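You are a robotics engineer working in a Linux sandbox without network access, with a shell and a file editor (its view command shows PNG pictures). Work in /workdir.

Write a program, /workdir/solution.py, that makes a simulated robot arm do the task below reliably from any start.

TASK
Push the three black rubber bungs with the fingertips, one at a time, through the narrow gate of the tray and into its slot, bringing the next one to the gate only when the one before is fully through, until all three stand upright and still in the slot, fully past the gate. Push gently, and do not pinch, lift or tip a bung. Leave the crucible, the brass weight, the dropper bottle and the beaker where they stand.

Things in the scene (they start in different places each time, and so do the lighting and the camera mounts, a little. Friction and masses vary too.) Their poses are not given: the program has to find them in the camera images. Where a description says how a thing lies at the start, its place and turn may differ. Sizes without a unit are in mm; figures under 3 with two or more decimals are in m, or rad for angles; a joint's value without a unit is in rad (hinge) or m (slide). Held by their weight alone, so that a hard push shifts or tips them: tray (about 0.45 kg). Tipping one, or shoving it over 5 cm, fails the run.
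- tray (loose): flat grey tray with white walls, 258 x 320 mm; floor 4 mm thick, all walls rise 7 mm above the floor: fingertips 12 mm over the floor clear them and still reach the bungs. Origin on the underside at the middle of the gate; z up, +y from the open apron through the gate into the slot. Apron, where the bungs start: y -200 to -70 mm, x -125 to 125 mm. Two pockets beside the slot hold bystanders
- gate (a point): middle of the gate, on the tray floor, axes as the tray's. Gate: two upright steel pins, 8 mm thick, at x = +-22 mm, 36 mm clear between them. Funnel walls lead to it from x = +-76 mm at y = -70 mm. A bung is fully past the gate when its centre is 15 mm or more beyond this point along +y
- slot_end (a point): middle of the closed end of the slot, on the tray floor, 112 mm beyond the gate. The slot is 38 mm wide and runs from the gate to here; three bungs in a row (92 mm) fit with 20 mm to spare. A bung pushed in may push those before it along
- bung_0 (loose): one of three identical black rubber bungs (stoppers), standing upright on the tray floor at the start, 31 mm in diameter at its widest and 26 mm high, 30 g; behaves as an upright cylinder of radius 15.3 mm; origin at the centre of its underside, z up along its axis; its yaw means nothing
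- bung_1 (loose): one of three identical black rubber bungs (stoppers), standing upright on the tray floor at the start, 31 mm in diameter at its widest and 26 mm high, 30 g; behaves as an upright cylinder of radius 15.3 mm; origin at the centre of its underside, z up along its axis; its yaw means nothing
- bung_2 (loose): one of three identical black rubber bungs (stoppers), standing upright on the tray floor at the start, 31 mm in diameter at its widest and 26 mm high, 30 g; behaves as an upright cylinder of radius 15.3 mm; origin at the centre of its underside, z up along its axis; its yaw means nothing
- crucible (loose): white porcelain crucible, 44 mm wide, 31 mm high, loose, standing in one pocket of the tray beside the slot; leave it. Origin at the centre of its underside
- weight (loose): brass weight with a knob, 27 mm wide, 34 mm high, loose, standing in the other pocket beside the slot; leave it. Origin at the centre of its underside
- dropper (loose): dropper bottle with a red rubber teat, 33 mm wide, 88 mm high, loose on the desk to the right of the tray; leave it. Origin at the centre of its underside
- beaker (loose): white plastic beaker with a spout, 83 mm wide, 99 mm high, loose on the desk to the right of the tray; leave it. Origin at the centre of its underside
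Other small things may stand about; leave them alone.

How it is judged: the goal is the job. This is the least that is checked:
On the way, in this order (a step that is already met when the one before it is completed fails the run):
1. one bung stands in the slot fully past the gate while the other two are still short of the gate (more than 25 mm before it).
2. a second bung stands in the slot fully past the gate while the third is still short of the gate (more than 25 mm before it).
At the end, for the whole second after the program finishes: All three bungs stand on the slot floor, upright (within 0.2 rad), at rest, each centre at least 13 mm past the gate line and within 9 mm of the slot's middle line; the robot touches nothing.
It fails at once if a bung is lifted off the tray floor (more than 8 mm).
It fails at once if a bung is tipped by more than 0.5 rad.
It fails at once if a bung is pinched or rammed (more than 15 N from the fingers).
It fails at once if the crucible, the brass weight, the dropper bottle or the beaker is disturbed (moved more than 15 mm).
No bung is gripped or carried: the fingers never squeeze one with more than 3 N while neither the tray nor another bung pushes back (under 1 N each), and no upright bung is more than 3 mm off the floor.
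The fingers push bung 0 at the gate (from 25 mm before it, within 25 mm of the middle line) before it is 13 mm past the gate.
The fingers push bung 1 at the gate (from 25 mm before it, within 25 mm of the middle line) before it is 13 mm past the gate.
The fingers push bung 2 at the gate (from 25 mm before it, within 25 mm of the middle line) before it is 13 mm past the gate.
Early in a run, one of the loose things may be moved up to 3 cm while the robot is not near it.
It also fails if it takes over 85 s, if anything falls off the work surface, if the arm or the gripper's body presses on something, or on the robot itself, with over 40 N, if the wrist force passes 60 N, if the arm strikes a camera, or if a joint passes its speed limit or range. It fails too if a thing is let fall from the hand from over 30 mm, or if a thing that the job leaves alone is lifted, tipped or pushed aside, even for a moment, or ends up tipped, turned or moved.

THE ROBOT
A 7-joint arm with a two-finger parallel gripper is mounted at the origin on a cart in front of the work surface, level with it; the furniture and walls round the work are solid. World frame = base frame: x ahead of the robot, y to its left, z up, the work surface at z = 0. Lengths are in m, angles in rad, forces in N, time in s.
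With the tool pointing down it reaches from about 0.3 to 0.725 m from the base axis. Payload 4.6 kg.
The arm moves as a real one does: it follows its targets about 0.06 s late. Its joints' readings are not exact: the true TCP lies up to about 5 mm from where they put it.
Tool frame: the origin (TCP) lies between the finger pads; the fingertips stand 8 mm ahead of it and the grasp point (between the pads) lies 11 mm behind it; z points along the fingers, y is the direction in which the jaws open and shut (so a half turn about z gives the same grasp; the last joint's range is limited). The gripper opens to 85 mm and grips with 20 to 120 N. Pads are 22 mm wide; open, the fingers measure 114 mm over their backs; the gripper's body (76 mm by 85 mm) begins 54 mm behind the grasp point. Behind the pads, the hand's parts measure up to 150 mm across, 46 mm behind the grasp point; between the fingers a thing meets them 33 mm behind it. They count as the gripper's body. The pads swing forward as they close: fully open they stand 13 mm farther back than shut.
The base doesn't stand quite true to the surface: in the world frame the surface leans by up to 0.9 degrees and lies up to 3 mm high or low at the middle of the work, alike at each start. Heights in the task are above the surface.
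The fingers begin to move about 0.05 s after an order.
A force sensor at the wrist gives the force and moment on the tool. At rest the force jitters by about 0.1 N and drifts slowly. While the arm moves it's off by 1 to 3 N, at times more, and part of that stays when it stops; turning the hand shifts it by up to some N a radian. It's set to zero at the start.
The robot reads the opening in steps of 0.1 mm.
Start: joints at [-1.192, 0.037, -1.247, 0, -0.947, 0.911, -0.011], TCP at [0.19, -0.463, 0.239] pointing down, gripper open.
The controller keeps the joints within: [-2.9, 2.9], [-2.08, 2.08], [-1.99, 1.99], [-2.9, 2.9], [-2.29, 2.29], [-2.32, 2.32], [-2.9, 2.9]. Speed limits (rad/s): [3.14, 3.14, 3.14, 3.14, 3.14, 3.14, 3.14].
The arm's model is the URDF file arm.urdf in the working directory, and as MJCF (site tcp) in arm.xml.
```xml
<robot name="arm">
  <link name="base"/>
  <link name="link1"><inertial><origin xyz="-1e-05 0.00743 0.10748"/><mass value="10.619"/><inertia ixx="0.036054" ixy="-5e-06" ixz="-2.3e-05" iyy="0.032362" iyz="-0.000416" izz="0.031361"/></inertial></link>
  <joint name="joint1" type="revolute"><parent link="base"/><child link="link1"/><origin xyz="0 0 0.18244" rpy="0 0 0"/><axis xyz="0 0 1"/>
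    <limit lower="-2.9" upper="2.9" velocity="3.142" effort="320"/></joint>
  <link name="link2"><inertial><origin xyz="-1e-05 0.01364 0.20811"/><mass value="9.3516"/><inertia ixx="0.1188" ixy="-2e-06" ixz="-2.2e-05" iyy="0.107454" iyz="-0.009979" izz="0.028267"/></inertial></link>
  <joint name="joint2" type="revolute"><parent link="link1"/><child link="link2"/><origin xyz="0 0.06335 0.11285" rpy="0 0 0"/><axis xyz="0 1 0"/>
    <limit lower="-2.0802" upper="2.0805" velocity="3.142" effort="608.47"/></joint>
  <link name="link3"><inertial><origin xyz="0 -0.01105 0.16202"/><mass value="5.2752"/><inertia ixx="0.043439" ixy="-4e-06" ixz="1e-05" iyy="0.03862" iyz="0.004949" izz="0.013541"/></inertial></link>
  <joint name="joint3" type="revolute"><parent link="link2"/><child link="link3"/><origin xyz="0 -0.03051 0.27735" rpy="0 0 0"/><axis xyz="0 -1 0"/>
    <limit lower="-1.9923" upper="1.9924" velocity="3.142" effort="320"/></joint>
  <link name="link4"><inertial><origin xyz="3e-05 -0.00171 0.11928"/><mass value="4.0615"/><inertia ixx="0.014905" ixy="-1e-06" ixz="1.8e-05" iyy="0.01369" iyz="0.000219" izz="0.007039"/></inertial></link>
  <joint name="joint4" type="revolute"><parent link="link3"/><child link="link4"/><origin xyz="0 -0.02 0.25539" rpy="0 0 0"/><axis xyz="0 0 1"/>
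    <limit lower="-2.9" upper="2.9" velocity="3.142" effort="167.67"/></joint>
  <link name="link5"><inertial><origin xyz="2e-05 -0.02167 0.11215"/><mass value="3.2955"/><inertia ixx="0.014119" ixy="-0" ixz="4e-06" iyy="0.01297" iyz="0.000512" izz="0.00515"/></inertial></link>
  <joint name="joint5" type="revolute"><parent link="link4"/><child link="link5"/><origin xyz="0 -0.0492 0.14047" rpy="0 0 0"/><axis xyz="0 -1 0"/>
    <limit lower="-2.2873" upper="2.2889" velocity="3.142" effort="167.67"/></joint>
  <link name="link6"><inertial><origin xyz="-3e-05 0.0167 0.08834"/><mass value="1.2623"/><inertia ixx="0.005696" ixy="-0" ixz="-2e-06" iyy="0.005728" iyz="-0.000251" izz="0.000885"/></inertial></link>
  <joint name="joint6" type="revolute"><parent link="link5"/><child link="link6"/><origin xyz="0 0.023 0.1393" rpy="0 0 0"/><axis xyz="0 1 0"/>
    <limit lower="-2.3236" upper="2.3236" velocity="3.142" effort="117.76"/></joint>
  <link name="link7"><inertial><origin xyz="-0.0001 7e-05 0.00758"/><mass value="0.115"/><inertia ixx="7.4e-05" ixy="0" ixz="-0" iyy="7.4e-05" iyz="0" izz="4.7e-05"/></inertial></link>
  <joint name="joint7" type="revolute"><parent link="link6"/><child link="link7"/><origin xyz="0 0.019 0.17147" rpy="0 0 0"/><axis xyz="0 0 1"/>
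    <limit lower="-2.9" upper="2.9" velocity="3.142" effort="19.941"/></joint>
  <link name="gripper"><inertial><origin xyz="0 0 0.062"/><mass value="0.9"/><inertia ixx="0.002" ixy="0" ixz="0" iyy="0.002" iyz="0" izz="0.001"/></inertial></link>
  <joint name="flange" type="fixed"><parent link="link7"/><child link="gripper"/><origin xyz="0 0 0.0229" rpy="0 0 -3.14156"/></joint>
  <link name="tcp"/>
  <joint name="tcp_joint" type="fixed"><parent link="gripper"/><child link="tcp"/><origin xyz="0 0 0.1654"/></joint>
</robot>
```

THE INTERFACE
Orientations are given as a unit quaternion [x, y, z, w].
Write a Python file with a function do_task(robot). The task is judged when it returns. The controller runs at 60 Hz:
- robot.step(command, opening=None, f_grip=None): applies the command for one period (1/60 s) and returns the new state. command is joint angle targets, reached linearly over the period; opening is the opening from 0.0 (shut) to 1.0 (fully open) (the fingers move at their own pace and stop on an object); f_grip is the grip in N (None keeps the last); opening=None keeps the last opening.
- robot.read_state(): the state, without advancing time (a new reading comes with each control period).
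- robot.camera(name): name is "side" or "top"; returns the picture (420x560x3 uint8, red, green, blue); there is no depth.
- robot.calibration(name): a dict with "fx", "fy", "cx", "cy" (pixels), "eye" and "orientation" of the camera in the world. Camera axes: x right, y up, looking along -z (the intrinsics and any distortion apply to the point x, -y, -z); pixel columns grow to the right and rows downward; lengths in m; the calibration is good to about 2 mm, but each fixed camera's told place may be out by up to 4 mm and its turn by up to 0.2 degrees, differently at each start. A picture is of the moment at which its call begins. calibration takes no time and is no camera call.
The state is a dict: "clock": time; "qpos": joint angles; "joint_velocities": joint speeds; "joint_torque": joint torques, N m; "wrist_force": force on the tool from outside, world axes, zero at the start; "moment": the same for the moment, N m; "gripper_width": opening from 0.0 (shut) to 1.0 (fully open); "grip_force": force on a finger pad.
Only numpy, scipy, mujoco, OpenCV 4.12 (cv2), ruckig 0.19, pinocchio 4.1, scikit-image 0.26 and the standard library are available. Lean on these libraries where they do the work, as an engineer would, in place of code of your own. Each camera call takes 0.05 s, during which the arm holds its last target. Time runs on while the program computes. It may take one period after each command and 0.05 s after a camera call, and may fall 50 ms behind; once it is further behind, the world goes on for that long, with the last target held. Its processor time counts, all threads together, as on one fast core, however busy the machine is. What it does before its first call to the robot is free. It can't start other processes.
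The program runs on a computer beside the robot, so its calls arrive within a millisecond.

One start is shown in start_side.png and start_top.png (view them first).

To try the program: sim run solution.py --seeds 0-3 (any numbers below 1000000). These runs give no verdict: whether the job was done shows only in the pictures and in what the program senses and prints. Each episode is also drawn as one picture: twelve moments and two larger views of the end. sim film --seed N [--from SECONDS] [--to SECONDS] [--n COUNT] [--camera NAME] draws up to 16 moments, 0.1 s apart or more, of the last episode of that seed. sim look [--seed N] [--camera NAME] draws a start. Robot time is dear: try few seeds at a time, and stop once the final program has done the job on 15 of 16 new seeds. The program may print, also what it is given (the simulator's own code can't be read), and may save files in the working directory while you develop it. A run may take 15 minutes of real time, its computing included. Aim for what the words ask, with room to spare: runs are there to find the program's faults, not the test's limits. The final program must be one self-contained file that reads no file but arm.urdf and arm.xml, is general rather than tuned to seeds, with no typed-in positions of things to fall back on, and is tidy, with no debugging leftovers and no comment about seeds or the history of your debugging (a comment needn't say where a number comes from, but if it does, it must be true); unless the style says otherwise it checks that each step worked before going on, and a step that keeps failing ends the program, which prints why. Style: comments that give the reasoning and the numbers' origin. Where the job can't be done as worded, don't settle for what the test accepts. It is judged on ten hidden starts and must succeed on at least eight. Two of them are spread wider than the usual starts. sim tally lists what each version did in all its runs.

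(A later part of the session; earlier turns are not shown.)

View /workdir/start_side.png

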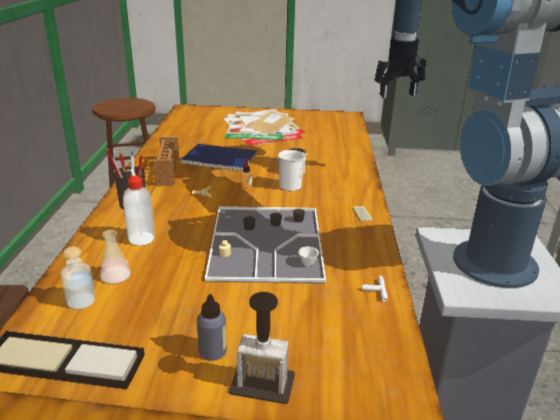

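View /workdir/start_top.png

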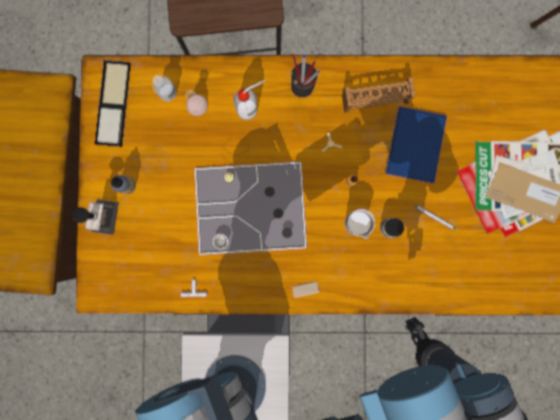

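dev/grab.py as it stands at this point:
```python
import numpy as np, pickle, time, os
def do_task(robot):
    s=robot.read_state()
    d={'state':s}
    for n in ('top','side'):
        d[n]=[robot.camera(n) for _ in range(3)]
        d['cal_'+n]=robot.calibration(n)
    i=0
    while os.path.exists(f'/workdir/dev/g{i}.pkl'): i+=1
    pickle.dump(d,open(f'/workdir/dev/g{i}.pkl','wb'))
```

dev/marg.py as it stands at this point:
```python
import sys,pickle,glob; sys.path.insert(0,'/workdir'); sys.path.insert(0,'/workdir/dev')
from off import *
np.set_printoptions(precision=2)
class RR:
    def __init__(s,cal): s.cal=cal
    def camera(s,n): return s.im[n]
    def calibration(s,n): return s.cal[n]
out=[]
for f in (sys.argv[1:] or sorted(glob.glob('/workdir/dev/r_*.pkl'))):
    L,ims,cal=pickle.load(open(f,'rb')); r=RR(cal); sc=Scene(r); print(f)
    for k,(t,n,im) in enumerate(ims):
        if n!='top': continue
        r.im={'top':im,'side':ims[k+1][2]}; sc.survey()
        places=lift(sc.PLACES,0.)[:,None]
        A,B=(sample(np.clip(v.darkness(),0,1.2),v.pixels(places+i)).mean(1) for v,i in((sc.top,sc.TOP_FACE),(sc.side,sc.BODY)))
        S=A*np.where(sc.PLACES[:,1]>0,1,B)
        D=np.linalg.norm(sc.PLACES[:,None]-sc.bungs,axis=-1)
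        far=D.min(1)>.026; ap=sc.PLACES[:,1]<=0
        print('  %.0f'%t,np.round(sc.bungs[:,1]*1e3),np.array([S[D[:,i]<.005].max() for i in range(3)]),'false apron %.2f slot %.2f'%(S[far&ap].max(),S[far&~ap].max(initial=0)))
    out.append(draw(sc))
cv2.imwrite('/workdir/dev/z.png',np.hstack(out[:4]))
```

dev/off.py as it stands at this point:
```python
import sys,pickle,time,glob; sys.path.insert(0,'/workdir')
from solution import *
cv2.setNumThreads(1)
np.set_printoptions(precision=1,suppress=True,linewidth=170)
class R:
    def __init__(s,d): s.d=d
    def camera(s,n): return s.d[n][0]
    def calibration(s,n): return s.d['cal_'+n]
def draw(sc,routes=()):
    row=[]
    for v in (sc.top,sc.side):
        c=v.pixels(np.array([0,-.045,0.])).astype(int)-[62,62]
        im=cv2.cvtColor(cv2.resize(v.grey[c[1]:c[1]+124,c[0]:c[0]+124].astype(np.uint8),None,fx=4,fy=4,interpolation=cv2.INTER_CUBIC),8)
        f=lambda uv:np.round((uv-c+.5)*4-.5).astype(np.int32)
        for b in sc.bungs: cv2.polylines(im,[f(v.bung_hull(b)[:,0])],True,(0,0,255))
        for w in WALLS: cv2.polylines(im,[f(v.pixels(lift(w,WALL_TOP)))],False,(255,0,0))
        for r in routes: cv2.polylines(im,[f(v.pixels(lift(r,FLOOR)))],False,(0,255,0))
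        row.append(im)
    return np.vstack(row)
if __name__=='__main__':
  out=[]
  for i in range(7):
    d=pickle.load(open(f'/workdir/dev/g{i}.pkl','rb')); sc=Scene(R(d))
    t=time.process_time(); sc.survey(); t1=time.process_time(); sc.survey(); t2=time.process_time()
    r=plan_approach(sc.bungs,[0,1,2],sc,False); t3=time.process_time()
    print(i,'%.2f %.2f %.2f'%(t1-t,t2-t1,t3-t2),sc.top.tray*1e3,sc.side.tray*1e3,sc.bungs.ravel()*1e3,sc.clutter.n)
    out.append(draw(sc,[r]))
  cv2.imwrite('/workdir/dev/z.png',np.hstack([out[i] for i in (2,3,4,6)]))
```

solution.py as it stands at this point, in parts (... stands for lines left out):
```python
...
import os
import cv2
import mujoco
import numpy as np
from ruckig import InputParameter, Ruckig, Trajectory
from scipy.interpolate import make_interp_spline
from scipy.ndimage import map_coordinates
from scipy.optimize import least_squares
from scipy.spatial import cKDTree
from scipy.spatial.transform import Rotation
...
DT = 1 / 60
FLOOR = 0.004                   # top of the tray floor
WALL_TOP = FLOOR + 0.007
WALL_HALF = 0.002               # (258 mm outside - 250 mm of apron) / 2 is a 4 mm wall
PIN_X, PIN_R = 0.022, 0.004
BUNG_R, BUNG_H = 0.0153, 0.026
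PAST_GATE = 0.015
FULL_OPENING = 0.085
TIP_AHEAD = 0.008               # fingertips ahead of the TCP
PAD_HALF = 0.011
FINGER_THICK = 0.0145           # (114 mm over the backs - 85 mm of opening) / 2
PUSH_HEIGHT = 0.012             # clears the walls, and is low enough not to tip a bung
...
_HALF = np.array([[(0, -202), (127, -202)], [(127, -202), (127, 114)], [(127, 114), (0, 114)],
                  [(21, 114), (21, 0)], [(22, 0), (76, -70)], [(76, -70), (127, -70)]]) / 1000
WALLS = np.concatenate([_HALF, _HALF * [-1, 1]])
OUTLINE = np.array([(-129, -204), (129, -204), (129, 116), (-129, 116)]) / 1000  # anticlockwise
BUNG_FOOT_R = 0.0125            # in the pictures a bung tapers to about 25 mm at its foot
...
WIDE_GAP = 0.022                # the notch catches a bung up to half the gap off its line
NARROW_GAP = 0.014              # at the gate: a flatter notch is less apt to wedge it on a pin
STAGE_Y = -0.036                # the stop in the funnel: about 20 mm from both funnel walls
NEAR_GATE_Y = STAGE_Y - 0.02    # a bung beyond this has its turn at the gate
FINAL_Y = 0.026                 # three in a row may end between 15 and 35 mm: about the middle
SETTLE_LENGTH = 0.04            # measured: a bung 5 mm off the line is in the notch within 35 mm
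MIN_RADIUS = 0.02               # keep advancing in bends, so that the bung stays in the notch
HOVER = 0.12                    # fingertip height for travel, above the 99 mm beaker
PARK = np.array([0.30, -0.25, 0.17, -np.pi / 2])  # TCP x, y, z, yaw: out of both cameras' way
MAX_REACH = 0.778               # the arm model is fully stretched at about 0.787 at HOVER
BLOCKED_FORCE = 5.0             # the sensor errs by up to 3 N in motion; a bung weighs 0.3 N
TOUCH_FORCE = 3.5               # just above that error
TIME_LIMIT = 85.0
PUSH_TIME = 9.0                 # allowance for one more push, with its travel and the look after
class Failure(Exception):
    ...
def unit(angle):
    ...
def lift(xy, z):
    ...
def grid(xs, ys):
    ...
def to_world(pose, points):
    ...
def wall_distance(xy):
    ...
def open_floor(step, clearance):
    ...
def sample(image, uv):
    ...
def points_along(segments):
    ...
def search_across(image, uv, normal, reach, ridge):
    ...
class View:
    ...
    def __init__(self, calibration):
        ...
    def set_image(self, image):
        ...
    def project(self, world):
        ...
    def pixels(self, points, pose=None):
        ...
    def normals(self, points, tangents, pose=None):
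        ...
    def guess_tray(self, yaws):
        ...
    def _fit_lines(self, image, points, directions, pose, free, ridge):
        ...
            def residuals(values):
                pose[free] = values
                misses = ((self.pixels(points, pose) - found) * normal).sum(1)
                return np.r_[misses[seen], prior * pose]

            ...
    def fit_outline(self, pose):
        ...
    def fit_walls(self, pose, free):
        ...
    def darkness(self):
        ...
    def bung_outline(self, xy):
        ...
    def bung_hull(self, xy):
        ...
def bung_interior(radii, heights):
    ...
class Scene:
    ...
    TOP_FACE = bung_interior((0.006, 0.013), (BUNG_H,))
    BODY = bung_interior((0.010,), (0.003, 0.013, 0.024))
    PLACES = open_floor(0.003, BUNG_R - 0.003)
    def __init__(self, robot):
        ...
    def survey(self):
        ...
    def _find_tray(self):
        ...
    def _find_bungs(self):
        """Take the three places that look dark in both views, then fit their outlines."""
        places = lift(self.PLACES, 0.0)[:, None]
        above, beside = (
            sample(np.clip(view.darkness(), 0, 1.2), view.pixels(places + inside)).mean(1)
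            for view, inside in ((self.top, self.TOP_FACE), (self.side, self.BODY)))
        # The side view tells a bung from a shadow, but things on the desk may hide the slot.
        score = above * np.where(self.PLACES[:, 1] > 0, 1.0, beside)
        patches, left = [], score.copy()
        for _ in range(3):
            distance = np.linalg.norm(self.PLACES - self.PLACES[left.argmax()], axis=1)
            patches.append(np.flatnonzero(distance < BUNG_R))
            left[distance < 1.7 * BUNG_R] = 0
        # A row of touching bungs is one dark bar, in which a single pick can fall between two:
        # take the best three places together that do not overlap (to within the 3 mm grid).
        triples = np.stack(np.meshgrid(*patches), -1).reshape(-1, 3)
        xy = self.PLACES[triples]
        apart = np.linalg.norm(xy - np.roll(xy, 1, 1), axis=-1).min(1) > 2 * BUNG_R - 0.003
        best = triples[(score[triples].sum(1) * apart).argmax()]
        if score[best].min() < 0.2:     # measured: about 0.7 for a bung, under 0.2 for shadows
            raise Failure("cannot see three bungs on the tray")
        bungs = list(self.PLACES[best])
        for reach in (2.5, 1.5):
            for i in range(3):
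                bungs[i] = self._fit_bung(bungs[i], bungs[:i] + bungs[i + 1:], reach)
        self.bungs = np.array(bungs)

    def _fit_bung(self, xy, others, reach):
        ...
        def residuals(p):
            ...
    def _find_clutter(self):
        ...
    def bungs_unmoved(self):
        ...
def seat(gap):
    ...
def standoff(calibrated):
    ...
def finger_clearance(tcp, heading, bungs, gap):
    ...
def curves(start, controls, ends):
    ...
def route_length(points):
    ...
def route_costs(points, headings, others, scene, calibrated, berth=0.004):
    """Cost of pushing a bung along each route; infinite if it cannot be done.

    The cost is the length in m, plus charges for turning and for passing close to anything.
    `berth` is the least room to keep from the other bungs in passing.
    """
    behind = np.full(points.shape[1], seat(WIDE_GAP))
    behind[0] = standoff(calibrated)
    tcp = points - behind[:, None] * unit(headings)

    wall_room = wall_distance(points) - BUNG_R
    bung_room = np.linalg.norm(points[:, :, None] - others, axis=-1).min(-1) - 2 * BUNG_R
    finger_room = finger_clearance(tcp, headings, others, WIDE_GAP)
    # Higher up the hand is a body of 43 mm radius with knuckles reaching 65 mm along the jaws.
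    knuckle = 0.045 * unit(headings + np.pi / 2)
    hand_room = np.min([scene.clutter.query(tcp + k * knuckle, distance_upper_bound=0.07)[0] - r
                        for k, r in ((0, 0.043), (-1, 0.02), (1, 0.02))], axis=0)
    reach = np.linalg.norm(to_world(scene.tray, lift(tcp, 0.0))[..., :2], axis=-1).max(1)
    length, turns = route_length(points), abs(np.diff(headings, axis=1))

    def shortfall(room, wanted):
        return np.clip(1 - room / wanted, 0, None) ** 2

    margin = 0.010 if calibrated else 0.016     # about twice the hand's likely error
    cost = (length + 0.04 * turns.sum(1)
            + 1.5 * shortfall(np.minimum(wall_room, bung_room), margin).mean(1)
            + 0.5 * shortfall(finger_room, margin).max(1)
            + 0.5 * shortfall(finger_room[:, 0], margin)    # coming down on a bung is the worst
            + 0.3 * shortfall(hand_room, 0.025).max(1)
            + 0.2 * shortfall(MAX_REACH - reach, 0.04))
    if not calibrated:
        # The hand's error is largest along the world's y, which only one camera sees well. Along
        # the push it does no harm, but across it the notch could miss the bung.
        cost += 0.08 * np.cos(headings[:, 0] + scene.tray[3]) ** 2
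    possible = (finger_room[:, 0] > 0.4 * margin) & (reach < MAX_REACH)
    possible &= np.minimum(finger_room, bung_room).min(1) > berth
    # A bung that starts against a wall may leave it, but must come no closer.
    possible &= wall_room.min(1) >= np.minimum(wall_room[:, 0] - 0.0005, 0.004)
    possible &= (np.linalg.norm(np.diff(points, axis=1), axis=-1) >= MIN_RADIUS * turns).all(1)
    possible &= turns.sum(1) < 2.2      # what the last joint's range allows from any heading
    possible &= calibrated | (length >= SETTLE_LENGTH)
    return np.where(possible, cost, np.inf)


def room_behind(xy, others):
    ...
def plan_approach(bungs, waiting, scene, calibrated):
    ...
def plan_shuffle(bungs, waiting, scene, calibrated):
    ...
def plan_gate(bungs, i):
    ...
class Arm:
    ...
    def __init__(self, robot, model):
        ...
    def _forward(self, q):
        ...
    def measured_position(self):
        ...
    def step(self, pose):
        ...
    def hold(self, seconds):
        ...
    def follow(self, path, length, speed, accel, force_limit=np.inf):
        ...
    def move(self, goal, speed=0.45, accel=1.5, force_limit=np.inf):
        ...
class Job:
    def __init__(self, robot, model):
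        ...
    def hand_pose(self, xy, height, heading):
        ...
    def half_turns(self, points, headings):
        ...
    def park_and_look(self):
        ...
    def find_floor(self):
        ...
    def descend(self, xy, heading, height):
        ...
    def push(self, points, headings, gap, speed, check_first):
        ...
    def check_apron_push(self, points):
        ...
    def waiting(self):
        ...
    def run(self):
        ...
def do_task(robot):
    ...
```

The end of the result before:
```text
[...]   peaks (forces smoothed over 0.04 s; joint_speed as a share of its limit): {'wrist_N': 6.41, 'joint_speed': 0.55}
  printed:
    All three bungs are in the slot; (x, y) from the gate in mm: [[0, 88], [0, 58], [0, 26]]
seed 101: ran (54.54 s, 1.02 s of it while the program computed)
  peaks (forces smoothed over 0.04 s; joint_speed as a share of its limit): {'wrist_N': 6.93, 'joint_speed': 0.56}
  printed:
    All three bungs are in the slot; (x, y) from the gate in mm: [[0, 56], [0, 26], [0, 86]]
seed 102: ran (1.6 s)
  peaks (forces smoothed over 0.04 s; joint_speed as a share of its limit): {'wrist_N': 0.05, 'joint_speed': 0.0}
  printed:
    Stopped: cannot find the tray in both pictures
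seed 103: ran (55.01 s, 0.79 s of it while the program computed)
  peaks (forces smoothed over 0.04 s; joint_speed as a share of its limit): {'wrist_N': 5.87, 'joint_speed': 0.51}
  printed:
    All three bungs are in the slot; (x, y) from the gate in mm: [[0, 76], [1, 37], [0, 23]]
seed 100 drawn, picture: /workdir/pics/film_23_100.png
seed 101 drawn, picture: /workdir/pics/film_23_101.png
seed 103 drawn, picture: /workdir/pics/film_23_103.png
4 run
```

```bash
cd /workdir; sim run dev/grab.py --seeds 102-102 | tail -1; ls dev/*.pkl; python - <<'E'
import sys,pickle; sys.path.insert(0,'dev')
from off import *
d=pickle.load(open('dev/g7.pkl','rb')); cv2.imwrite('dev/z.png',cv2.resize(np.hstack([d['top'][0],d['side'][0]])[...,::-1],None,fx=1.7,fy=1.7,interpolation=cv2.INTER_CUBIC))
sc=Scene(R(d)); sc.top.set_image(d['top'][0]); sc.side.set_image(d['side'][0])
g=sc.top.guess_tray(np.radians(np.arange(-90,90,4))); print(g*1e3); p,s=sc.top.fit_outline(g); print(p*1e3,s); q,s=sc.side.fit_walls(p,list(range(6))); print(q*1e3,s)
E
```

View /workdir/dev/z.png

View /workdir/pics/film_23_103.png

```text
1 run
dev/e1.pkl
dev/g0.pkl
dev/g1.pkl
dev/g2.pkl
dev/g3.pkl
dev/g4.pkl
dev/g5.pkl
dev/g6.pkl
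dev/g7.pkl
dev/r_430030.pkl
dev/r_431052.pkl
dev/r_439720.pkl
dev/r_457493.pkl
[ 644.6   48.8    0.  -104.7    0.     0. ]
[641.2  48.4   0.  -91.3   0.    0. ] 0.4590909090909091
[638.3  39.9   1.2 -88.5  -3.7   3.2] 0.9863013698630136
```

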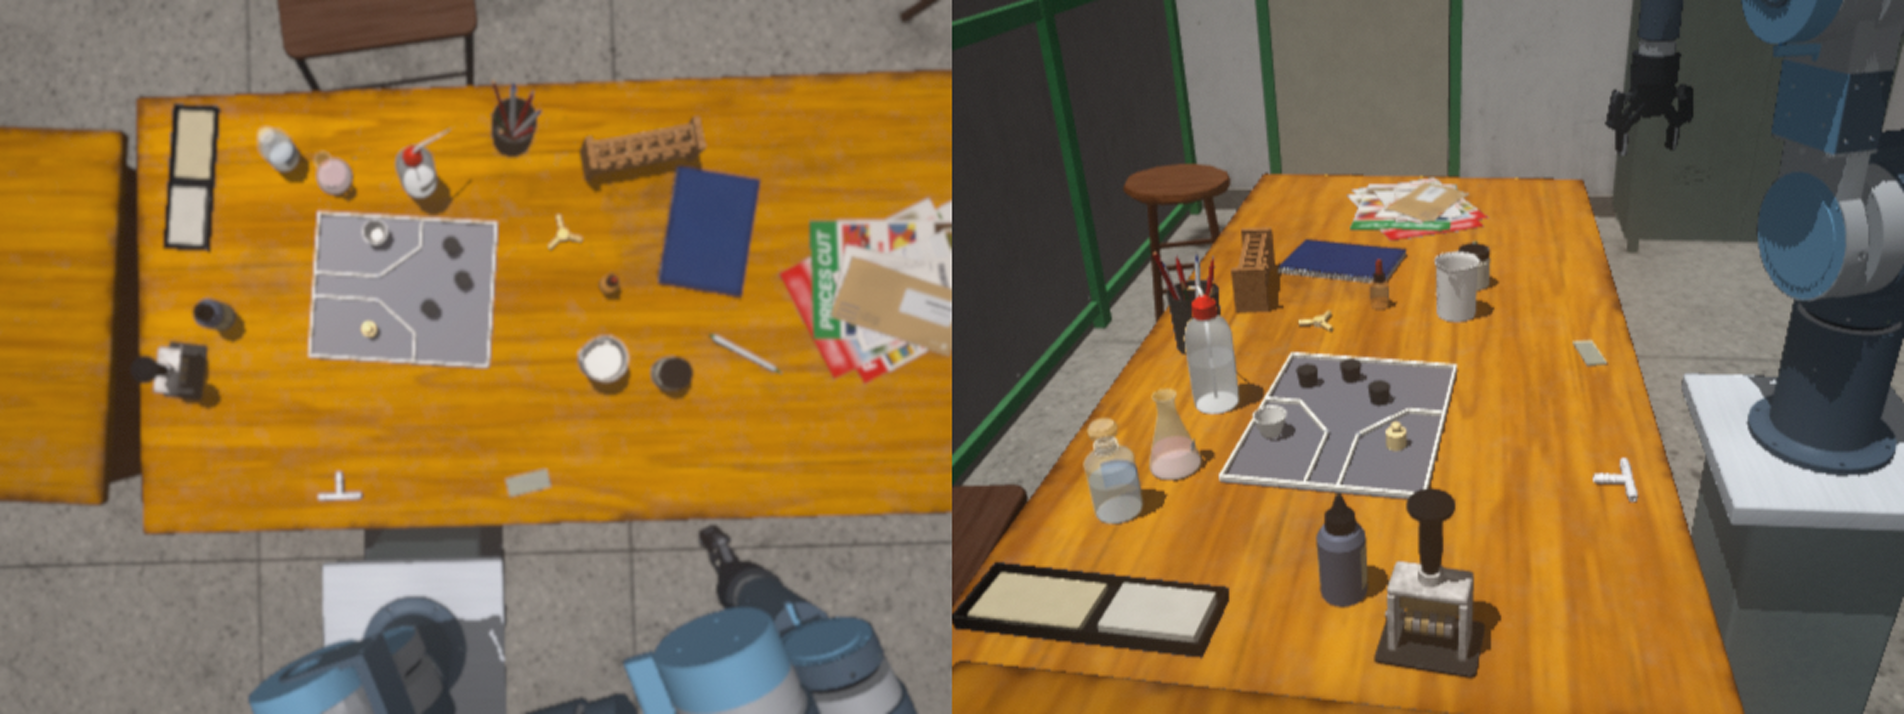

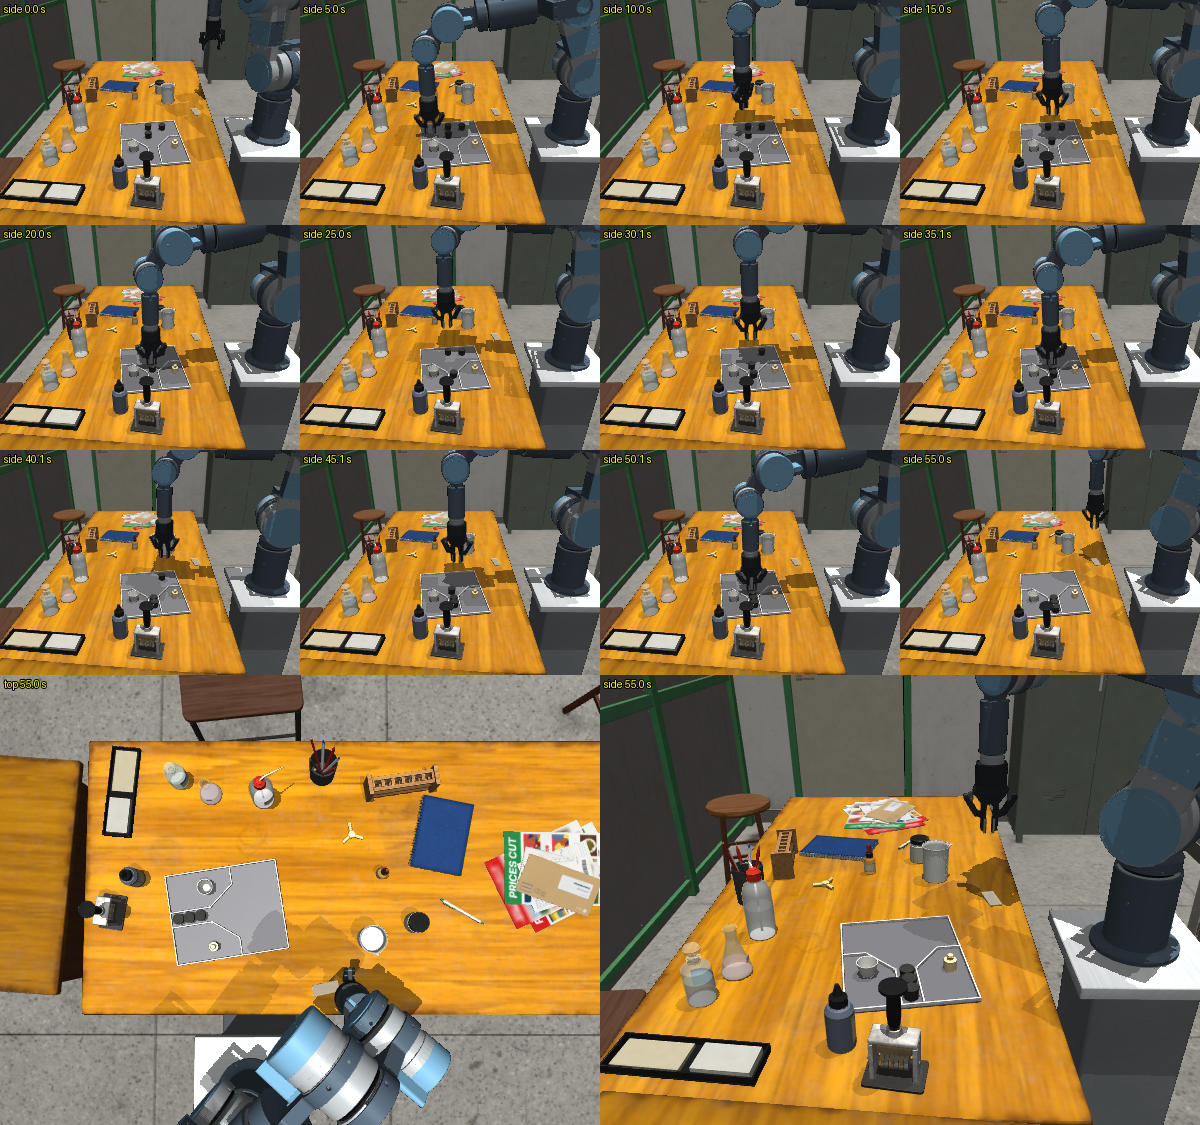

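```bash
cd /workdir; sim run dev/wrap.py --seeds 103-103 | grep -v push; cat > dev/t2.py <<'E'
import sys,pickle; sys.path.insert(0,'dev')
from off import *
np.set_printoptions(precision=2)
for i in range(8):
    d=pickle.load(open(f'dev/g{i}.pkl','rb')); sc=Scene(R(d)); v=sc.top; v.set_image(d['top'][0])
    g=v.guess_tray(np.radians(np.arange(-90,90,4))); p,s=v.fit_outline(g)
    o=[]
    for a,b in zip(OUTLINE,np.roll(OUTLINE,-1,0)):
        xy,dr=points_along([(a,b)]); P=lift(xy,WALL_TOP); n=v.normals(P,lift(dr,0.),p); uv=v.pixels(P,p)
        f,c=search_across(v.warmth,uv,n,3,False); o.append(np.median(((f-uv)*n).sum(1)))
    print(i,round(s,2),np.array(o),(o[0]+o[2])/2,(o[1]+o[3])/2)
    uv=v.pixels(np.array([[0.06,-.204,.011]]),p)[0].astype(int); print(d['top'][0][uv[1],uv[0]-5:uv[0]+5].T)
E
python dev/t2.py
```

```text
seed 103: ran (55.27 s, 1.03 s of it while the program computed)
  peaks (forces smoothed over 0.04 s; joint_speed as a share of its limit): {'wrist_N': 5.89, 'joint_speed': 0.51}
  printed:
    0.0 tray [492.1 122.6 160.1] bungs [ -58.8 -140.5    3.1 -150.8    9.4  -83.4]
    8.6 tray [492.1 122.5 160. ] bungs [   3.2 -150.9    9.4  -83.4  -58.9 -140.8]
    16.4 tray [492.1 122.5 160. ] bungs [   0.2  -33.2    3.2 -150.9  -58.9 -140.9]
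    23.9 tray [492.1 122.5 160. ] bungs [   3.2 -150.8    0.4   25.9  -58.9 -140.8]
    31.4 tray [492.1 122.5 160. ] bungs [   0.2  -36.4    0.4   25.2  -58.9 -140.9]
    38.9 tray [492.  122.5 160.1] bungs [   0.3   56.6    0.4   26.7  -58.9 -140.9]
    46.4 tray [492.1 122.5 160. ] bungs [  0.3  56.6  -0.3 -36.2   0.1  24. ]
    53.9 tray [492.  122.5 160. ] bungs [ 0.4 88.2  0.2 57.   0.6 27.2]
    All three bungs are in the slot; (x, y) from the gate in mm: [[0, 88], [0, 57], [1, 27]]
    peaks [1.7 4.4 1.3 2.7 1.6 2.1 1.7 2.2 1.5 2.  1.6 2.  1.6 2. ]
    file 441433
seed 103 drawn, picture: /workdir/pics/film_25_103.png
1 run
0 0.75 [0.8  1.   0.85 0.88] 0.8259330422484561 0.9366227906927453
[[133 132 134 139 167 192 182 184 195 198]
 [134 133 134 139 166 186 158 130 129 130]
 [135 135 136 140 163 177 136  66  10  10]]
1 0.75 [0.76 1.02 0.8  0.93] 0.781198286728608 0.9778130435688204
[[170 169 169 164 164 177 182 180 180 180]
 [164 163 162 158 155 156 136 118 114 115]
 [171 171 169 162 150 136  93  30  10  10]]
2 0.97 [0.59 0.78 0.56 0.68] 0.5739588386425145 0.7259398039802574
[[133 133 133 140 165 189 189 183 182 182]
 [129 129 131 135 156 168 144 118 112 112]
 [127 127 128 129 138 137  98  36  10  10]]
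3 0.55 [1.04 0.96 1.16 0.9 ] 1.0964310116828253 0.9298421009510514
[[134 134 133 139 163 179 158 159 181 193]
 [130 130 129 136 158 171 137 107 114 122]
 [128 129 128 133 153 164 121  52  10  10]]
4 1.0 [0.45 0.62 0.46 0.56] 0.4554973813549846 0.586639661897902
[[151 151 149 150 158 179 189 194 198 199]
 [148 149 147 147 153 160 142 127 124 124]
 [154 154 152 151 153 150 106  43  10  10]]
5 1.0 [0.6  0.72 0.59 0.81] 0.5905472834402161 0.7636130589363137
[[158 157 157 158 162 173 184 196 202 203]
 [151 150 150 150 156 159 147 138 138 137]
 [147 146 146 147 154 152 112  50  10  10]]
6 0.9 [0.84 0.81 0.65 0.88] 0.7491033677727129 0.8446160920429857
[[137 138 138 142 150 160 171 176 179 178]
 [136 136 136 139 143 139 128 121 120 120]
 [142 142 142 144 143 127  85  36  16  10]]
7 0.46 [0.93 1.17 1.02 1.1 ] 0.971795799120885 1.1340329361363395
[[149 149 149 155 183 207 184 176 185 187]
 [144 144 145 150 179 199 162 125 122 123]
 [150 150 149 154 179 195 147  73  31  21]]
```

```bash
cd /workdir; python - <<'E'
s=open('solution.py').read()
def rep(a,b):
    global s
    assert s.count(a)==1,a
    s=s.replace(a,b)
rep('''                misses = ((self.pixels(points, pose) - found) * normal).sum(1)
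                return np.r_[misses[seen], prior * pose]
''','''                misses = ((self.pixels(points, pose) - found) * normal).sum(1)[seen]
                # The white rim bleeds about a pixel into the wood, alike all round the outline.
                bleed = 0 if ridge else misses.sum() / max(len(misses), 1)
                return np.r_[misses - bleed, prior * pose]
''')
open('solution.py','w').write(s)
E
python dev/t2.py | grep '^[0-9]'; cat > dev/t3.py <<'E'
import sys,pickle,glob; sys.path.insert(0,'dev')
from off import *
np.set_printoptions(precision=2,linewidth=220)
class RR:
    def __init__(s,cal): s.cal=cal
    def camera(s,n): return s.im[n]
    def calibration(s,n): return s.cal[n]
out=[]
for f in sorted(glob.glob('dev/r_*.pkl')):
    L,ims,cal=pickle.load(open(f,'rb')); r=RR(cal); sc=Scene(r)
    r.im={'top':ims[0][2],'side':ims[1][2]}; sc.survey()
    r.im={'top':ims[-2][2],'side':ims[-1][2]}; sc.survey()
    P=lift(np.c_[np.zeros(33),.004+.003*np.arange(33)],0.)[:,None]
    print(f,sc.bungs[:,1]*1e3); print(np.round(100*sample(np.clip(sc.top.darkness(),0,1.2),sc.top.pixels(P+sc.TOP_FACE)).mean(1)).astype(int))
    out.append(draw(sc))
    rng=np.random.default_rng(0); res=[]
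    for k in range(12):
        r.im={n:np.clip(im+rng.normal(0,1.5,im.shape),0,255).astype(np.uint8) for t,n,im in ims[-2:]}; sc.survey(); res.append(np.sort(sc.bungs[:,1])*1e3)
    print(np.min(res,0),np.max(res,0))
cv2.imwrite('dev/z.png',np.hstack(out[1:]))
E
python dev/t3.py
```

View /workdir/dev/z.png

```text
0 1.0 [0.82 0.94 0.83 0.98] 0.8252541327043674 0.9590390978430776
1 1.0 [0.76 0.99 0.78 0.99] 0.7737055873084575 0.9903520276125215
2 1.0 [0.58 0.75 0.58 0.71] 0.5802844026310181 0.7291716500151595
3 1.0 [1.11 0.87 1.11 0.97] 1.1083504672630715 0.9215555461537692
4 1.0 [0.47 0.57 0.46 0.59] 0.4614344409462038 0.5788315883434902
5 1.0 [0.59 0.68 0.58 0.85] 0.5831713668210226 0.7685942162155184
6 1.0 [0.86 0.77 0.6  0.91] 0.7300900200350833 0.8429412289568032
7 1.0 [1.   1.09 0.96 1.17] 0.9811315372759561 1.1298490437464
dev/r_430030.pkl [56.87 26.69 87.82]
[21 30 40 51 60 68 74 77 78 77 77 77 77 77 78 79 79 80 80 79 77 77 77 77 78 78 78 77 74 68 61 51 40]
[26.64 56.78 87.73] [26.76 56.96 87.85]
dev/r_431052.pkl [56.69 26.06 87.06]
[16 24 33 42 50 58 63 67 67 65 64 63 63 64 65 65 67 68 67 65 64 63 62 62 63 64 65 65 63 58 51 41 32]
[26.01 56.61 86.99] [26.08 56.75 87.19]
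dev/r_439720.pkl [88.   55.22 25.28]
[17 25 32 40 48 54 59 62 62 61 60 60 60 60 60 61 61 62 62 61 60 60 61 61 61 61 61 60 58 54 48 41 33]
[25.22 54.87 87.89] [26.88 58.14 89.3 ]
dev/r_441433.pkl [88.1  56.77 27.19]
[25 34 43 51 59 64 67 68 68 68 67 68 68 68 68 68 68 69 69 68 68 69 70 70 70 70 69 68 66 62 55 48 38]
[23.01 43.75 83.17] [27.23 56.76 88.23]
dev/r_457493.pkl [87.72 56.76 26.13]
[14 22 31 39 47 54 60 63 63 62 62 61 61 61 62 63 64 65 65 63 62 63 63 63 63 64 65 65 63 58 51 43 35]
[26.11 56.62 87.78] [26.21 56.89 87.98]
```

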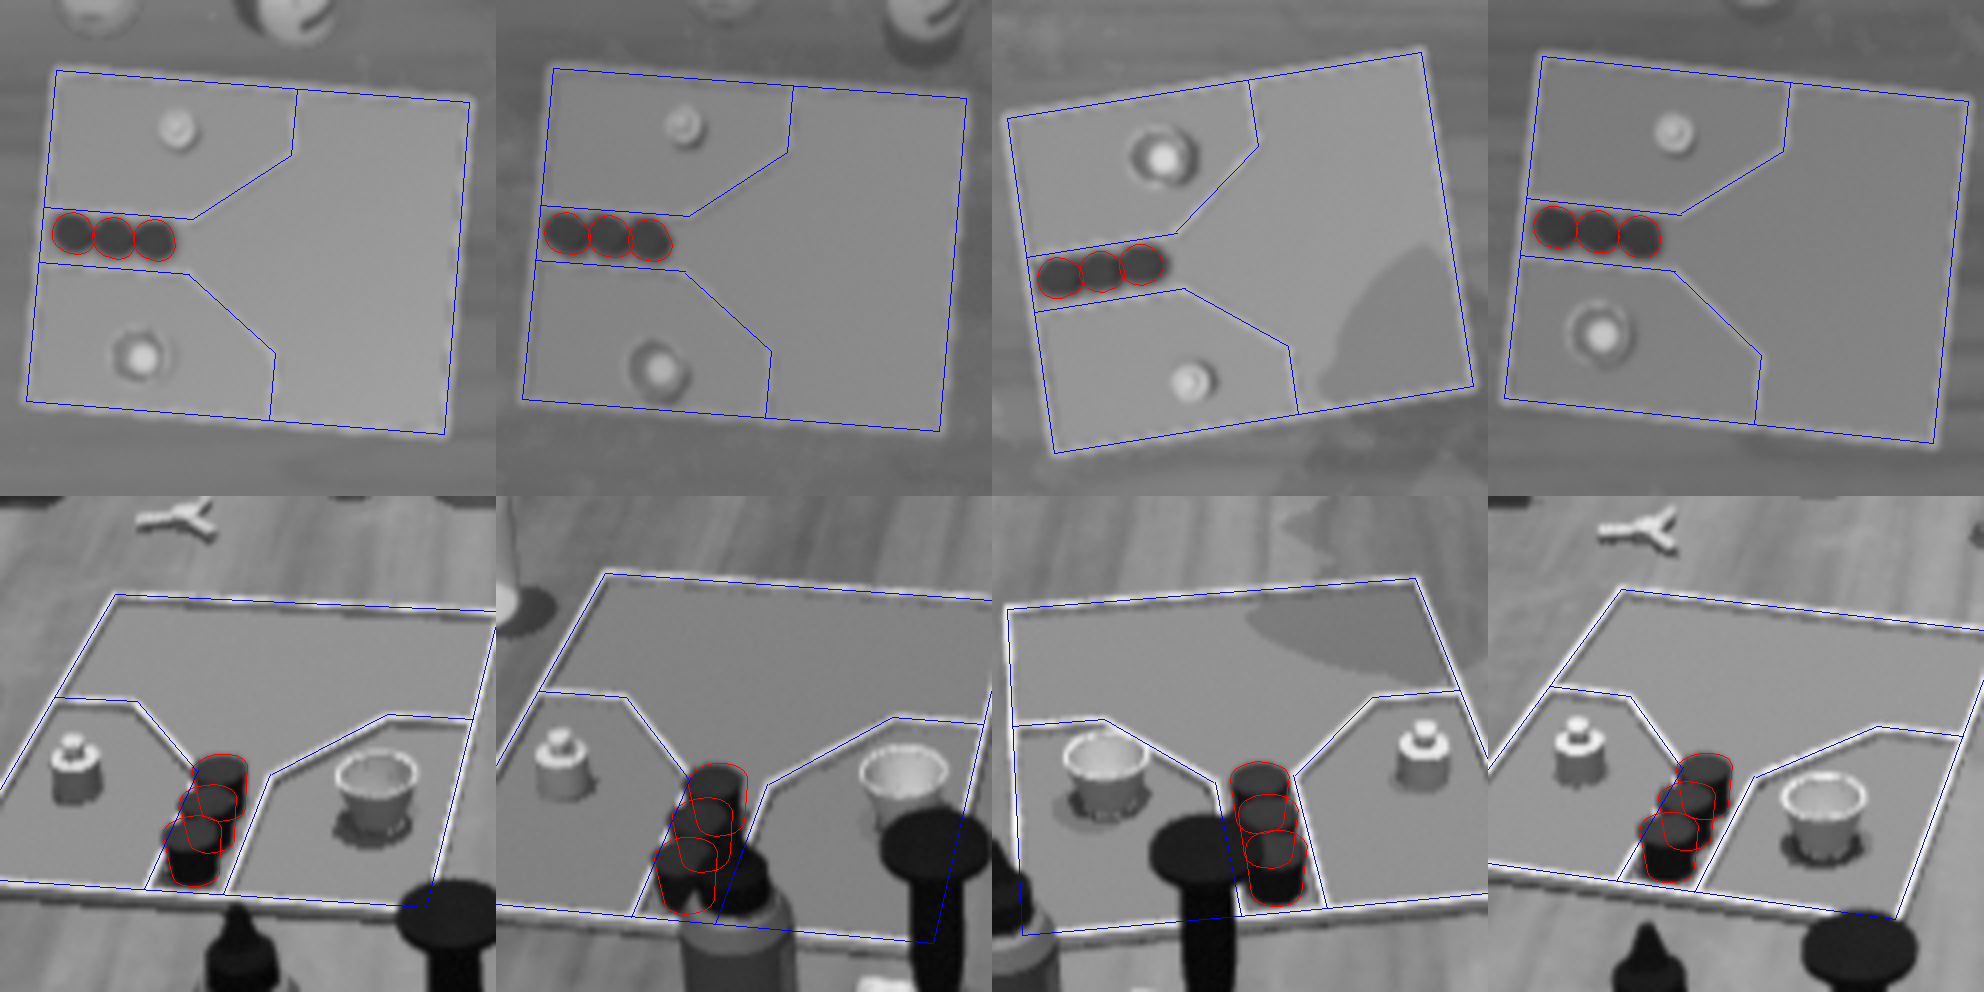

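```bash
cd /workdir; python - <<'E'
s=open('solution.py').read()
def rep(a,b):
    global s
    assert s.count(a)==1,a
    s=s.replace(a,b)
rep('''            distance = np.linalg.norm(self.PLACES - self.PLACES[left.argmax()], axis=1)
            patches.append(np.flatnonzero(distance < BUNG_R))
''','''            pick = left.argmax()
            distance = np.linalg.norm(self.PLACES - self.PLACES[pick], axis=1)
            near = np.flatnonzero(distance < 2 * BUNG_R)
            patches.append(near[np.argsort(-score[near])[:70]])
''')
rep('''        # take the best three places together that do not overlap (to within the 3 mm grid).
''','''        # of the darkest places round the picks, take the best three together that do not overlap.
''')
rep("> 2 * BUNG_R - 0.003\n","> 2 * BUNG_R - 0.002\n")
rep("(1, 0.02))], axis=0)","(1, 0.02))], axis=0)")
open('solution.py','w').write(s)
E
python dev/t3.py | grep -v '^\[[0-9][0-9] '; OMP_NUM_THREADS=1 python dev/marg.py | awk 'NR%2==0'; sed -i 's/range(7)/range(8)/; s/r=plan_approach(sc.bungs,\[0,1,2\],sc,False)/r=(plan_approach(sc.bungs,np.argsort(-sc.bungs[:,1]),sc,False) or plan_shuffle(sc.bungs,[0,1,2],sc,False))[0]/' dev/off.py; OMP_NUM_THREADS=1 python dev/off.py
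```

```text
dev/r_430030.pkl [56.87 26.69 87.82]
[26.64 56.8  87.73] [26.76 57.   87.85]
dev/r_431052.pkl [26.06 56.7  87.06]
[26.01 56.63 87.  ] [26.08 56.75 87.23]
dev/r_439720.pkl [89.26 57.95 26.81]
[26.75 57.84 89.15] [26.9  58.14 89.31]
dev/r_441433.pkl [88.1  56.77 27.19]
[27.01 56.12 87.51] [27.25 56.88 88.31]
dev/r_457493.pkl [56.71 87.88 26.13]
[26.11 56.46 87.67] [26.21 56.89 87.98]
  0 [-114. -154. -137.] [0.77 0.74 0.73] false apron 0.04 slot 0.01
  17 [-131. -137. -154.] [0.74 0.73 0.72] false apron 0.05 slot 0.01
  33 [  26. -131. -154.] [0.77 0.74 0.72] false apron 0.06 slot 0.05
  48 [  25. -113.  -35.] [0.77 0.76 0.75] false apron 0.06 slot 0.05
  62 [ 24.  57. -37.] [0.79 0.8  0.76] false apron 0.07 slot 0.06
/workdir/dev/r_431052.pkl
  8 [-126. -133.  -94.] [0.74 0.74 0.74] false apron 0.04 slot 0.01
  24 [-126. -133.   25.] [0.75 0.74 0.65] false apron 0.04 slot 0.04
  40 [-133.   26.   56.] [0.74 0.67 0.66] false apron 0.03 slot 0.04
  55 [87. 26. 57.] [0.65 0.67 0.68] false apron 0.02 slot 0.00
  0 [-109. -143. -103.] [0.65 0.64 0.64] false apron 0.02 slot 0.01
  17 [-143.  -41. -103.] [0.64 0.64 0.63] false apron 0.03 slot 0.01
  32 [ -36. -143.   26.] [0.64 0.64 0.59] false apron 0.05 slot 0.04
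  49 [-37.  57.  26.] [0.63 0.61 0.62] false apron 0.04 slot 0.03
/workdir/dev/r_441433.pkl
  9 [-151.  -83. -141.] [0.69 0.67 0.66] false apron 0.06 slot 0.01
  24 [-151.   26. -141.] [0.69 0.67 0.66] false apron 0.05 slot 0.04
  39 [  27.   57. -141.] [0.68 0.69 0.65] false apron 0.04 slot 0.03
  54 [88. 57. 27.] [0.68 0.69 0.68] false apron 0.04 slot 0.17
  0 [-125. -152.  -63.] [0.69 0.69 0.67] false apron 0.04 slot 0.01
  15 [-125. -119.  -63.] [0.7  0.67 0.66] false apron 0.04 slot 0.01
  29 [-125. -119.   26.] [0.7  0.67 0.63] false apron 0.03 slot 0.04
  44 [-125.   27.   57.] [0.69 0.64 0.65] false apron 0.03 slot 0.03
  59 [57. 88. 26.] [0.65 0.65 0.63] false apron 0.02 slot 0.00
0 0.69 0.43 0.10 [ 531.    55.3    0.  -214.3    0.     0. ] [ 527.1   55.5   -7.2 -212.2   -1.2    9.1] [ -22.7  -87.8  -39.6 -155.6   80.2 -138.8] 94
1 0.52 0.40 0.10 [587.6 -37.7   0.   36.4   0.    0. ] [587.7 -38.    2.2  35.1  -6.5   2.4] [ -69.5 -152.9   79.3 -148.7   10.4 -127.3] 289
2 0.41 0.31 0.06 [543.1  32.8   0.  197.1   0.    0. ] [545.7  24.5  -0.8 196.2  -5.9   5.8] [   3.6 -152.5  -55.4 -116.8   -2.3  -47.3] 82
3 0.47 0.37 0.09 [ 633.8   27.3    0.  -180.5    0.     0. ] [ 636.4   31.    -6.7 -177.    -7.1   10.8] [ -81.4 -158.6   71.6 -143.5   12.6 -143.3] 328
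4 0.48 0.36 0.11 [ 567.4    4.5    0.  -188.2    0.     0. ] [ 573.7   -0.9   -5.8 -182.5   -3.5    8.3] [   5.2  -99.    36.3 -153.7  -76.  -131.9] 197
5 0.47 0.36 0.11 [641.5  49.4   0.  -96.4   0.    0. ] [642.6  46.5  -0.5 -93.   -5.2   7.1] [  70.9 -126.4  -71.3 -133.3  -17.5  -93.6] 346
6 0.60 0.46 0.11 [636.3 141.9   0.  -53.1   0.    0. ] [636.3 143.8  -0.  -56.7  -8.    7.1] [  44.7 -109.   -76.6 -142.7  -25.3 -103.2] 377
7 0.59 0.46 0.12 [641.3  48.6   0.  -90.    0.    0. ] [638.3  39.9   1.2 -88.5  -3.7   3.2] [  80.3 -126.1  -32.5  -95.    21.1 -149.6] 371
```

```bash
cd /workdir; sim run solution.py --seeds 200-207 | grep -v 'printed\|drawn'
```

```text
seed 200: ran (57.39 s, 0.64 s of it while the program computed)
  peaks (forces smoothed over 0.04 s; joint_speed as a share of its limit): {'wrist_N': 6.02, 'joint_speed': 0.55}
    All three bungs are in the slot; (x, y) from the gate in mm: [[0, 88], [0, 57], [0, 26]]
seed 201: ran (54.29 s, 0.91 s of it while the program computed)
  peaks (forces smoothed over 0.04 s; joint_speed as a share of its limit): {'wrist_N': 7.17, 'joint_speed': 0.57}
    All three bungs are in the slot; (x, y) from the gate in mm: [[1, 26], [1, 57], [1, 88]]
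seed 202: ran (51.53 s, 0.81 s of it while the program computed)
  peaks (forces smoothed over 0.04 s; joint_speed as a share of its limit): {'wrist_N': 8.0, 'joint_speed': 0.56}
    All three bungs are in the slot; (x, y) from the gate in mm: [[0, 57], [1, 26], [1, 88]]
seed 203: ran (55.98 s, 0.61 s of it while the program computed)
  peaks (forces smoothed over 0.04 s; joint_speed as a share of its limit): {'wrist_N': 6.02, 'joint_speed': 0.55}
    All three bungs are in the slot; (x, y) from the gate in mm: [[0, 88], [0, 56], [0, 26]]
seed 204: ran (56.12 s, 0.62 s of it while the program computed)
  peaks (forces smoothed over 0.04 s; joint_speed as a share of its limit): {'wrist_N': 6.01, 'joint_speed': 0.51}
    All three bungs are in the slot; (x, y) from the gate in mm: [[0, 26], [0, 57], [0, 88]]
seed 205: ran (54.85 s, 0.9 s of it while the program computed)
  peaks (forces smoothed over 0.04 s; joint_speed as a share of its limit): {'wrist_N': 7.3, 'joint_speed': 0.58}
    All three bungs are in the slot; (x, y) from the gate in mm: [[0, 57], [0, 89], [0, 26]]
seed 206: ran (59.13 s, 0.81 s of it while the program computed)
  peaks (forces smoothed over 0.04 s; joint_speed as a share of its limit): {'wrist_N': 5.52, 'joint_speed': 0.46}
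    All three bungs are in the slot; (x, y) from the gate in mm: [[0, 26], [0, 59], [0, 89]]
seed 207: ran (54.35 s, 0.73 s of it while the program computed)
  peaks (forces smoothed over 0.04 s; joint_speed as a share of its limit): {'wrist_N': 5.77, 'joint_speed': 0.48}
    All three bungs are in the slot; (x, y) from the gate in mm: [[-1, 59], [-1, 91], [0, 26]]
8 run
```

```bash
cd /workdir; sim run solution.py --seeds 208-215 | grep -v 'printed\|drawn'; sim tally; python - <<'E'
import cv2,glob,numpy as np
t=[]
for s in range(200,216):
    f=glob.glob(f'pics/film_*_{s}.png')
    im=cv2.imread(f[0]) if f else np.zeros((1125,1200,3),np.uint8)
    c=np.hstack([im[790:1010,130:370],im[860:1080,780:1020]]); cv2.putText(c,str(s),(3,16),0,.6,(255,255,255),2); t.append(c)
cv2.imwrite('dev/z.png',np.vstack([np.hstack(t[i:i+4]) for i in range(0,16,4)]))
E
```

View /workdir/dev/z.png

```text
seed 208: ran (53.61 s, 0.79 s of it while the program computed)
  peaks (forces smoothed over 0.04 s; joint_speed as a share of its limit): {'wrist_N': 7.2, 'joint_speed': 0.57}
    All three bungs are in the slot; (x, y) from the gate in mm: [[0, 88], [0, 57], [1, 26]]
seed 209: ran (58.6 s, 0.82 s of it while the program computed)
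  peaks (forces smoothed over 0.04 s; joint_speed as a share of its limit): {'wrist_N': 6.69, 'joint_speed': 0.57}
    All three bungs are in the slot; (x, y) from the gate in mm: [[0, 58], [0, 88], [0, 26]]
seed 210: ran (57.39 s, 0.94 s of it while the program computed)
  peaks (forces smoothed over 0.04 s; joint_speed as a share of its limit): {'wrist_N': 7.09, 'joint_speed': 0.56}
    All three bungs are in the slot; (x, y) from the gate in mm: [[0, 26], [1, 57], [1, 87]]
seed 211: ran (54.92 s, 0.82 s of it while the program computed)
  peaks (forces smoothed over 0.04 s; joint_speed as a share of its limit): {'wrist_N': 6.57, 'joint_speed': 0.55}
    All three bungs are in the slot; (x, y) from the gate in mm: [[-1, 90], [0, 57], [0, 27]]
seed 212: ran (51.46 s, 0.76 s of it while the program computed)
  peaks (forces smoothed over 0.04 s; joint_speed as a share of its limit): {'wrist_N': 6.94, 'joint_speed': 0.59}
    All three bungs are in the slot; (x, y) from the gate in mm: [[0, 88], [0, 56], [1, 25]]
seed 213: ran (64.2 s, 0.92 s of it while the program computed)
  peaks (forces smoothed over 0.04 s; joint_speed as a share of its limit): {'wrist_N': 6.13, 'joint_speed': 0.52}
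    All three bungs are in the slot; (x, y) from the gate in mm: [[0, 26], [0, 89], [0, 58]]
seed 214: ran (54.83 s, 0.67 s of it while the program computed)
  peaks (forces smoothed over 0.04 s; joint_speed as a share of its limit): {'wrist_N': 6.91, 'joint_speed': 0.57}
    All three bungs are in the slot; (x, y) from the gate in mm: [[0, 26], [1, 56], [0, 87]]
seed 215: ran (55.32 s, 0.9 s of it while the program computed)
  peaks (forces smoothed over 0.04 s; joint_speed as a share of its limit): {'wrist_N': 6.49, 'joint_speed': 0.47}
    All three bungs are in the slot; (x, y) from the gate in mm: [[0, 26], [0, 88], [0, 58]]
8 run
version 1, dev/grab.py: 1 runs, on seeds 0; peak wrist force 0 N, highest fall 0 mm, largest shift of a thing to be left alone 0 mm
version 2, dev/grab.py: 7 runs, on seeds 1-6,102; peak wrist force 0 N, highest fall 0 mm, largest shift of a thing to be left alone 0 mm
version 3, dev/exp1.py: 1 runs, on seeds 0; peak wrist force 23 N, highest fall 0 mm, largest shift of a thing to be left alone 0 mm
version 4, dev/wrap.py: 1 runs, on seeds 0; peak wrist force 8 N, highest fall 0 mm, largest shift of a thing to be left alone 0 mm
version 5, dev/exp2.py: 1 runs, on seeds 0; peak wrist force 8 N, highest fall 0 mm, largest shift of a thing to be left alone 0 mm
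version 6, dev/wrap.py: 9 runs, on seeds 1-8,103; peak wrist force 6 N, highest fall 0 mm, largest shift of a thing to be left alone 0 mm
version 7, dev/stress.py: 1 runs, on seeds 8; peak wrist force 6 N, highest fall 0 mm, largest shift of a thing to be left alone 0 mm
version 8, solution.py: 4 runs, on seeds 100-103; peak wrist force 7 N, highest fall 0 mm, largest shift of a thing to be left alone 0 mm
version 9, solution.py as it stands: 16 runs, on seeds 200-215; peak wrist force 8 N, highest fall 0 mm, largest shift of a thing to be left alone 0 mm
```

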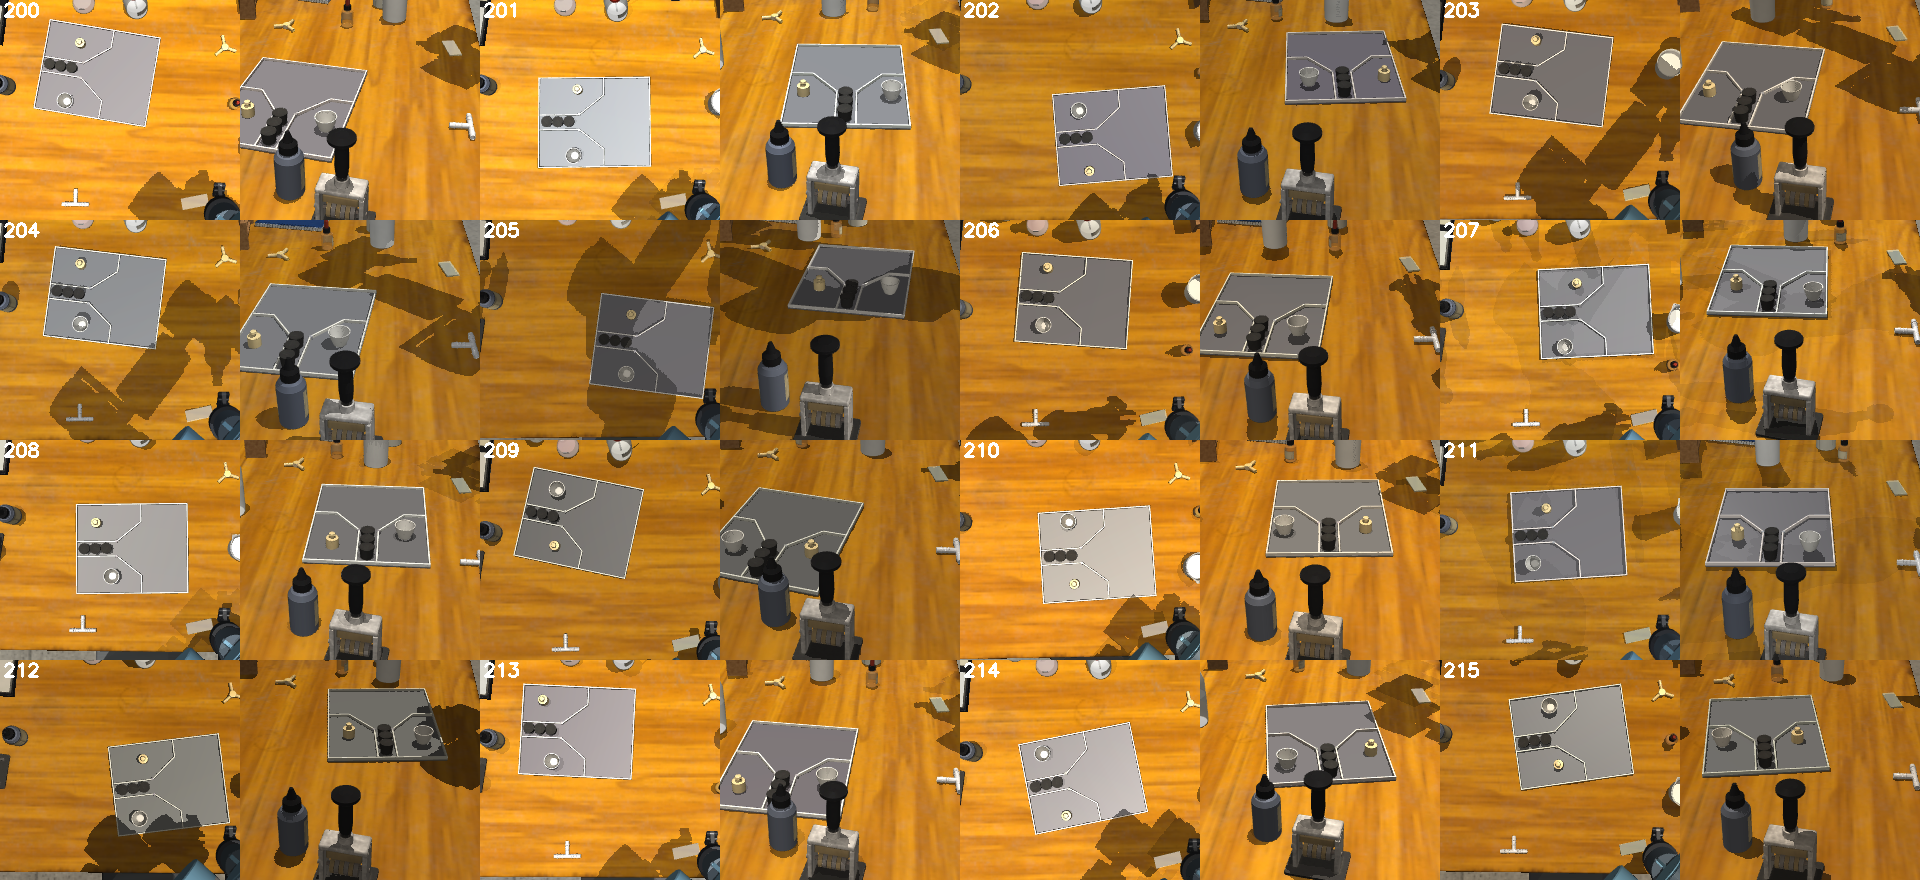

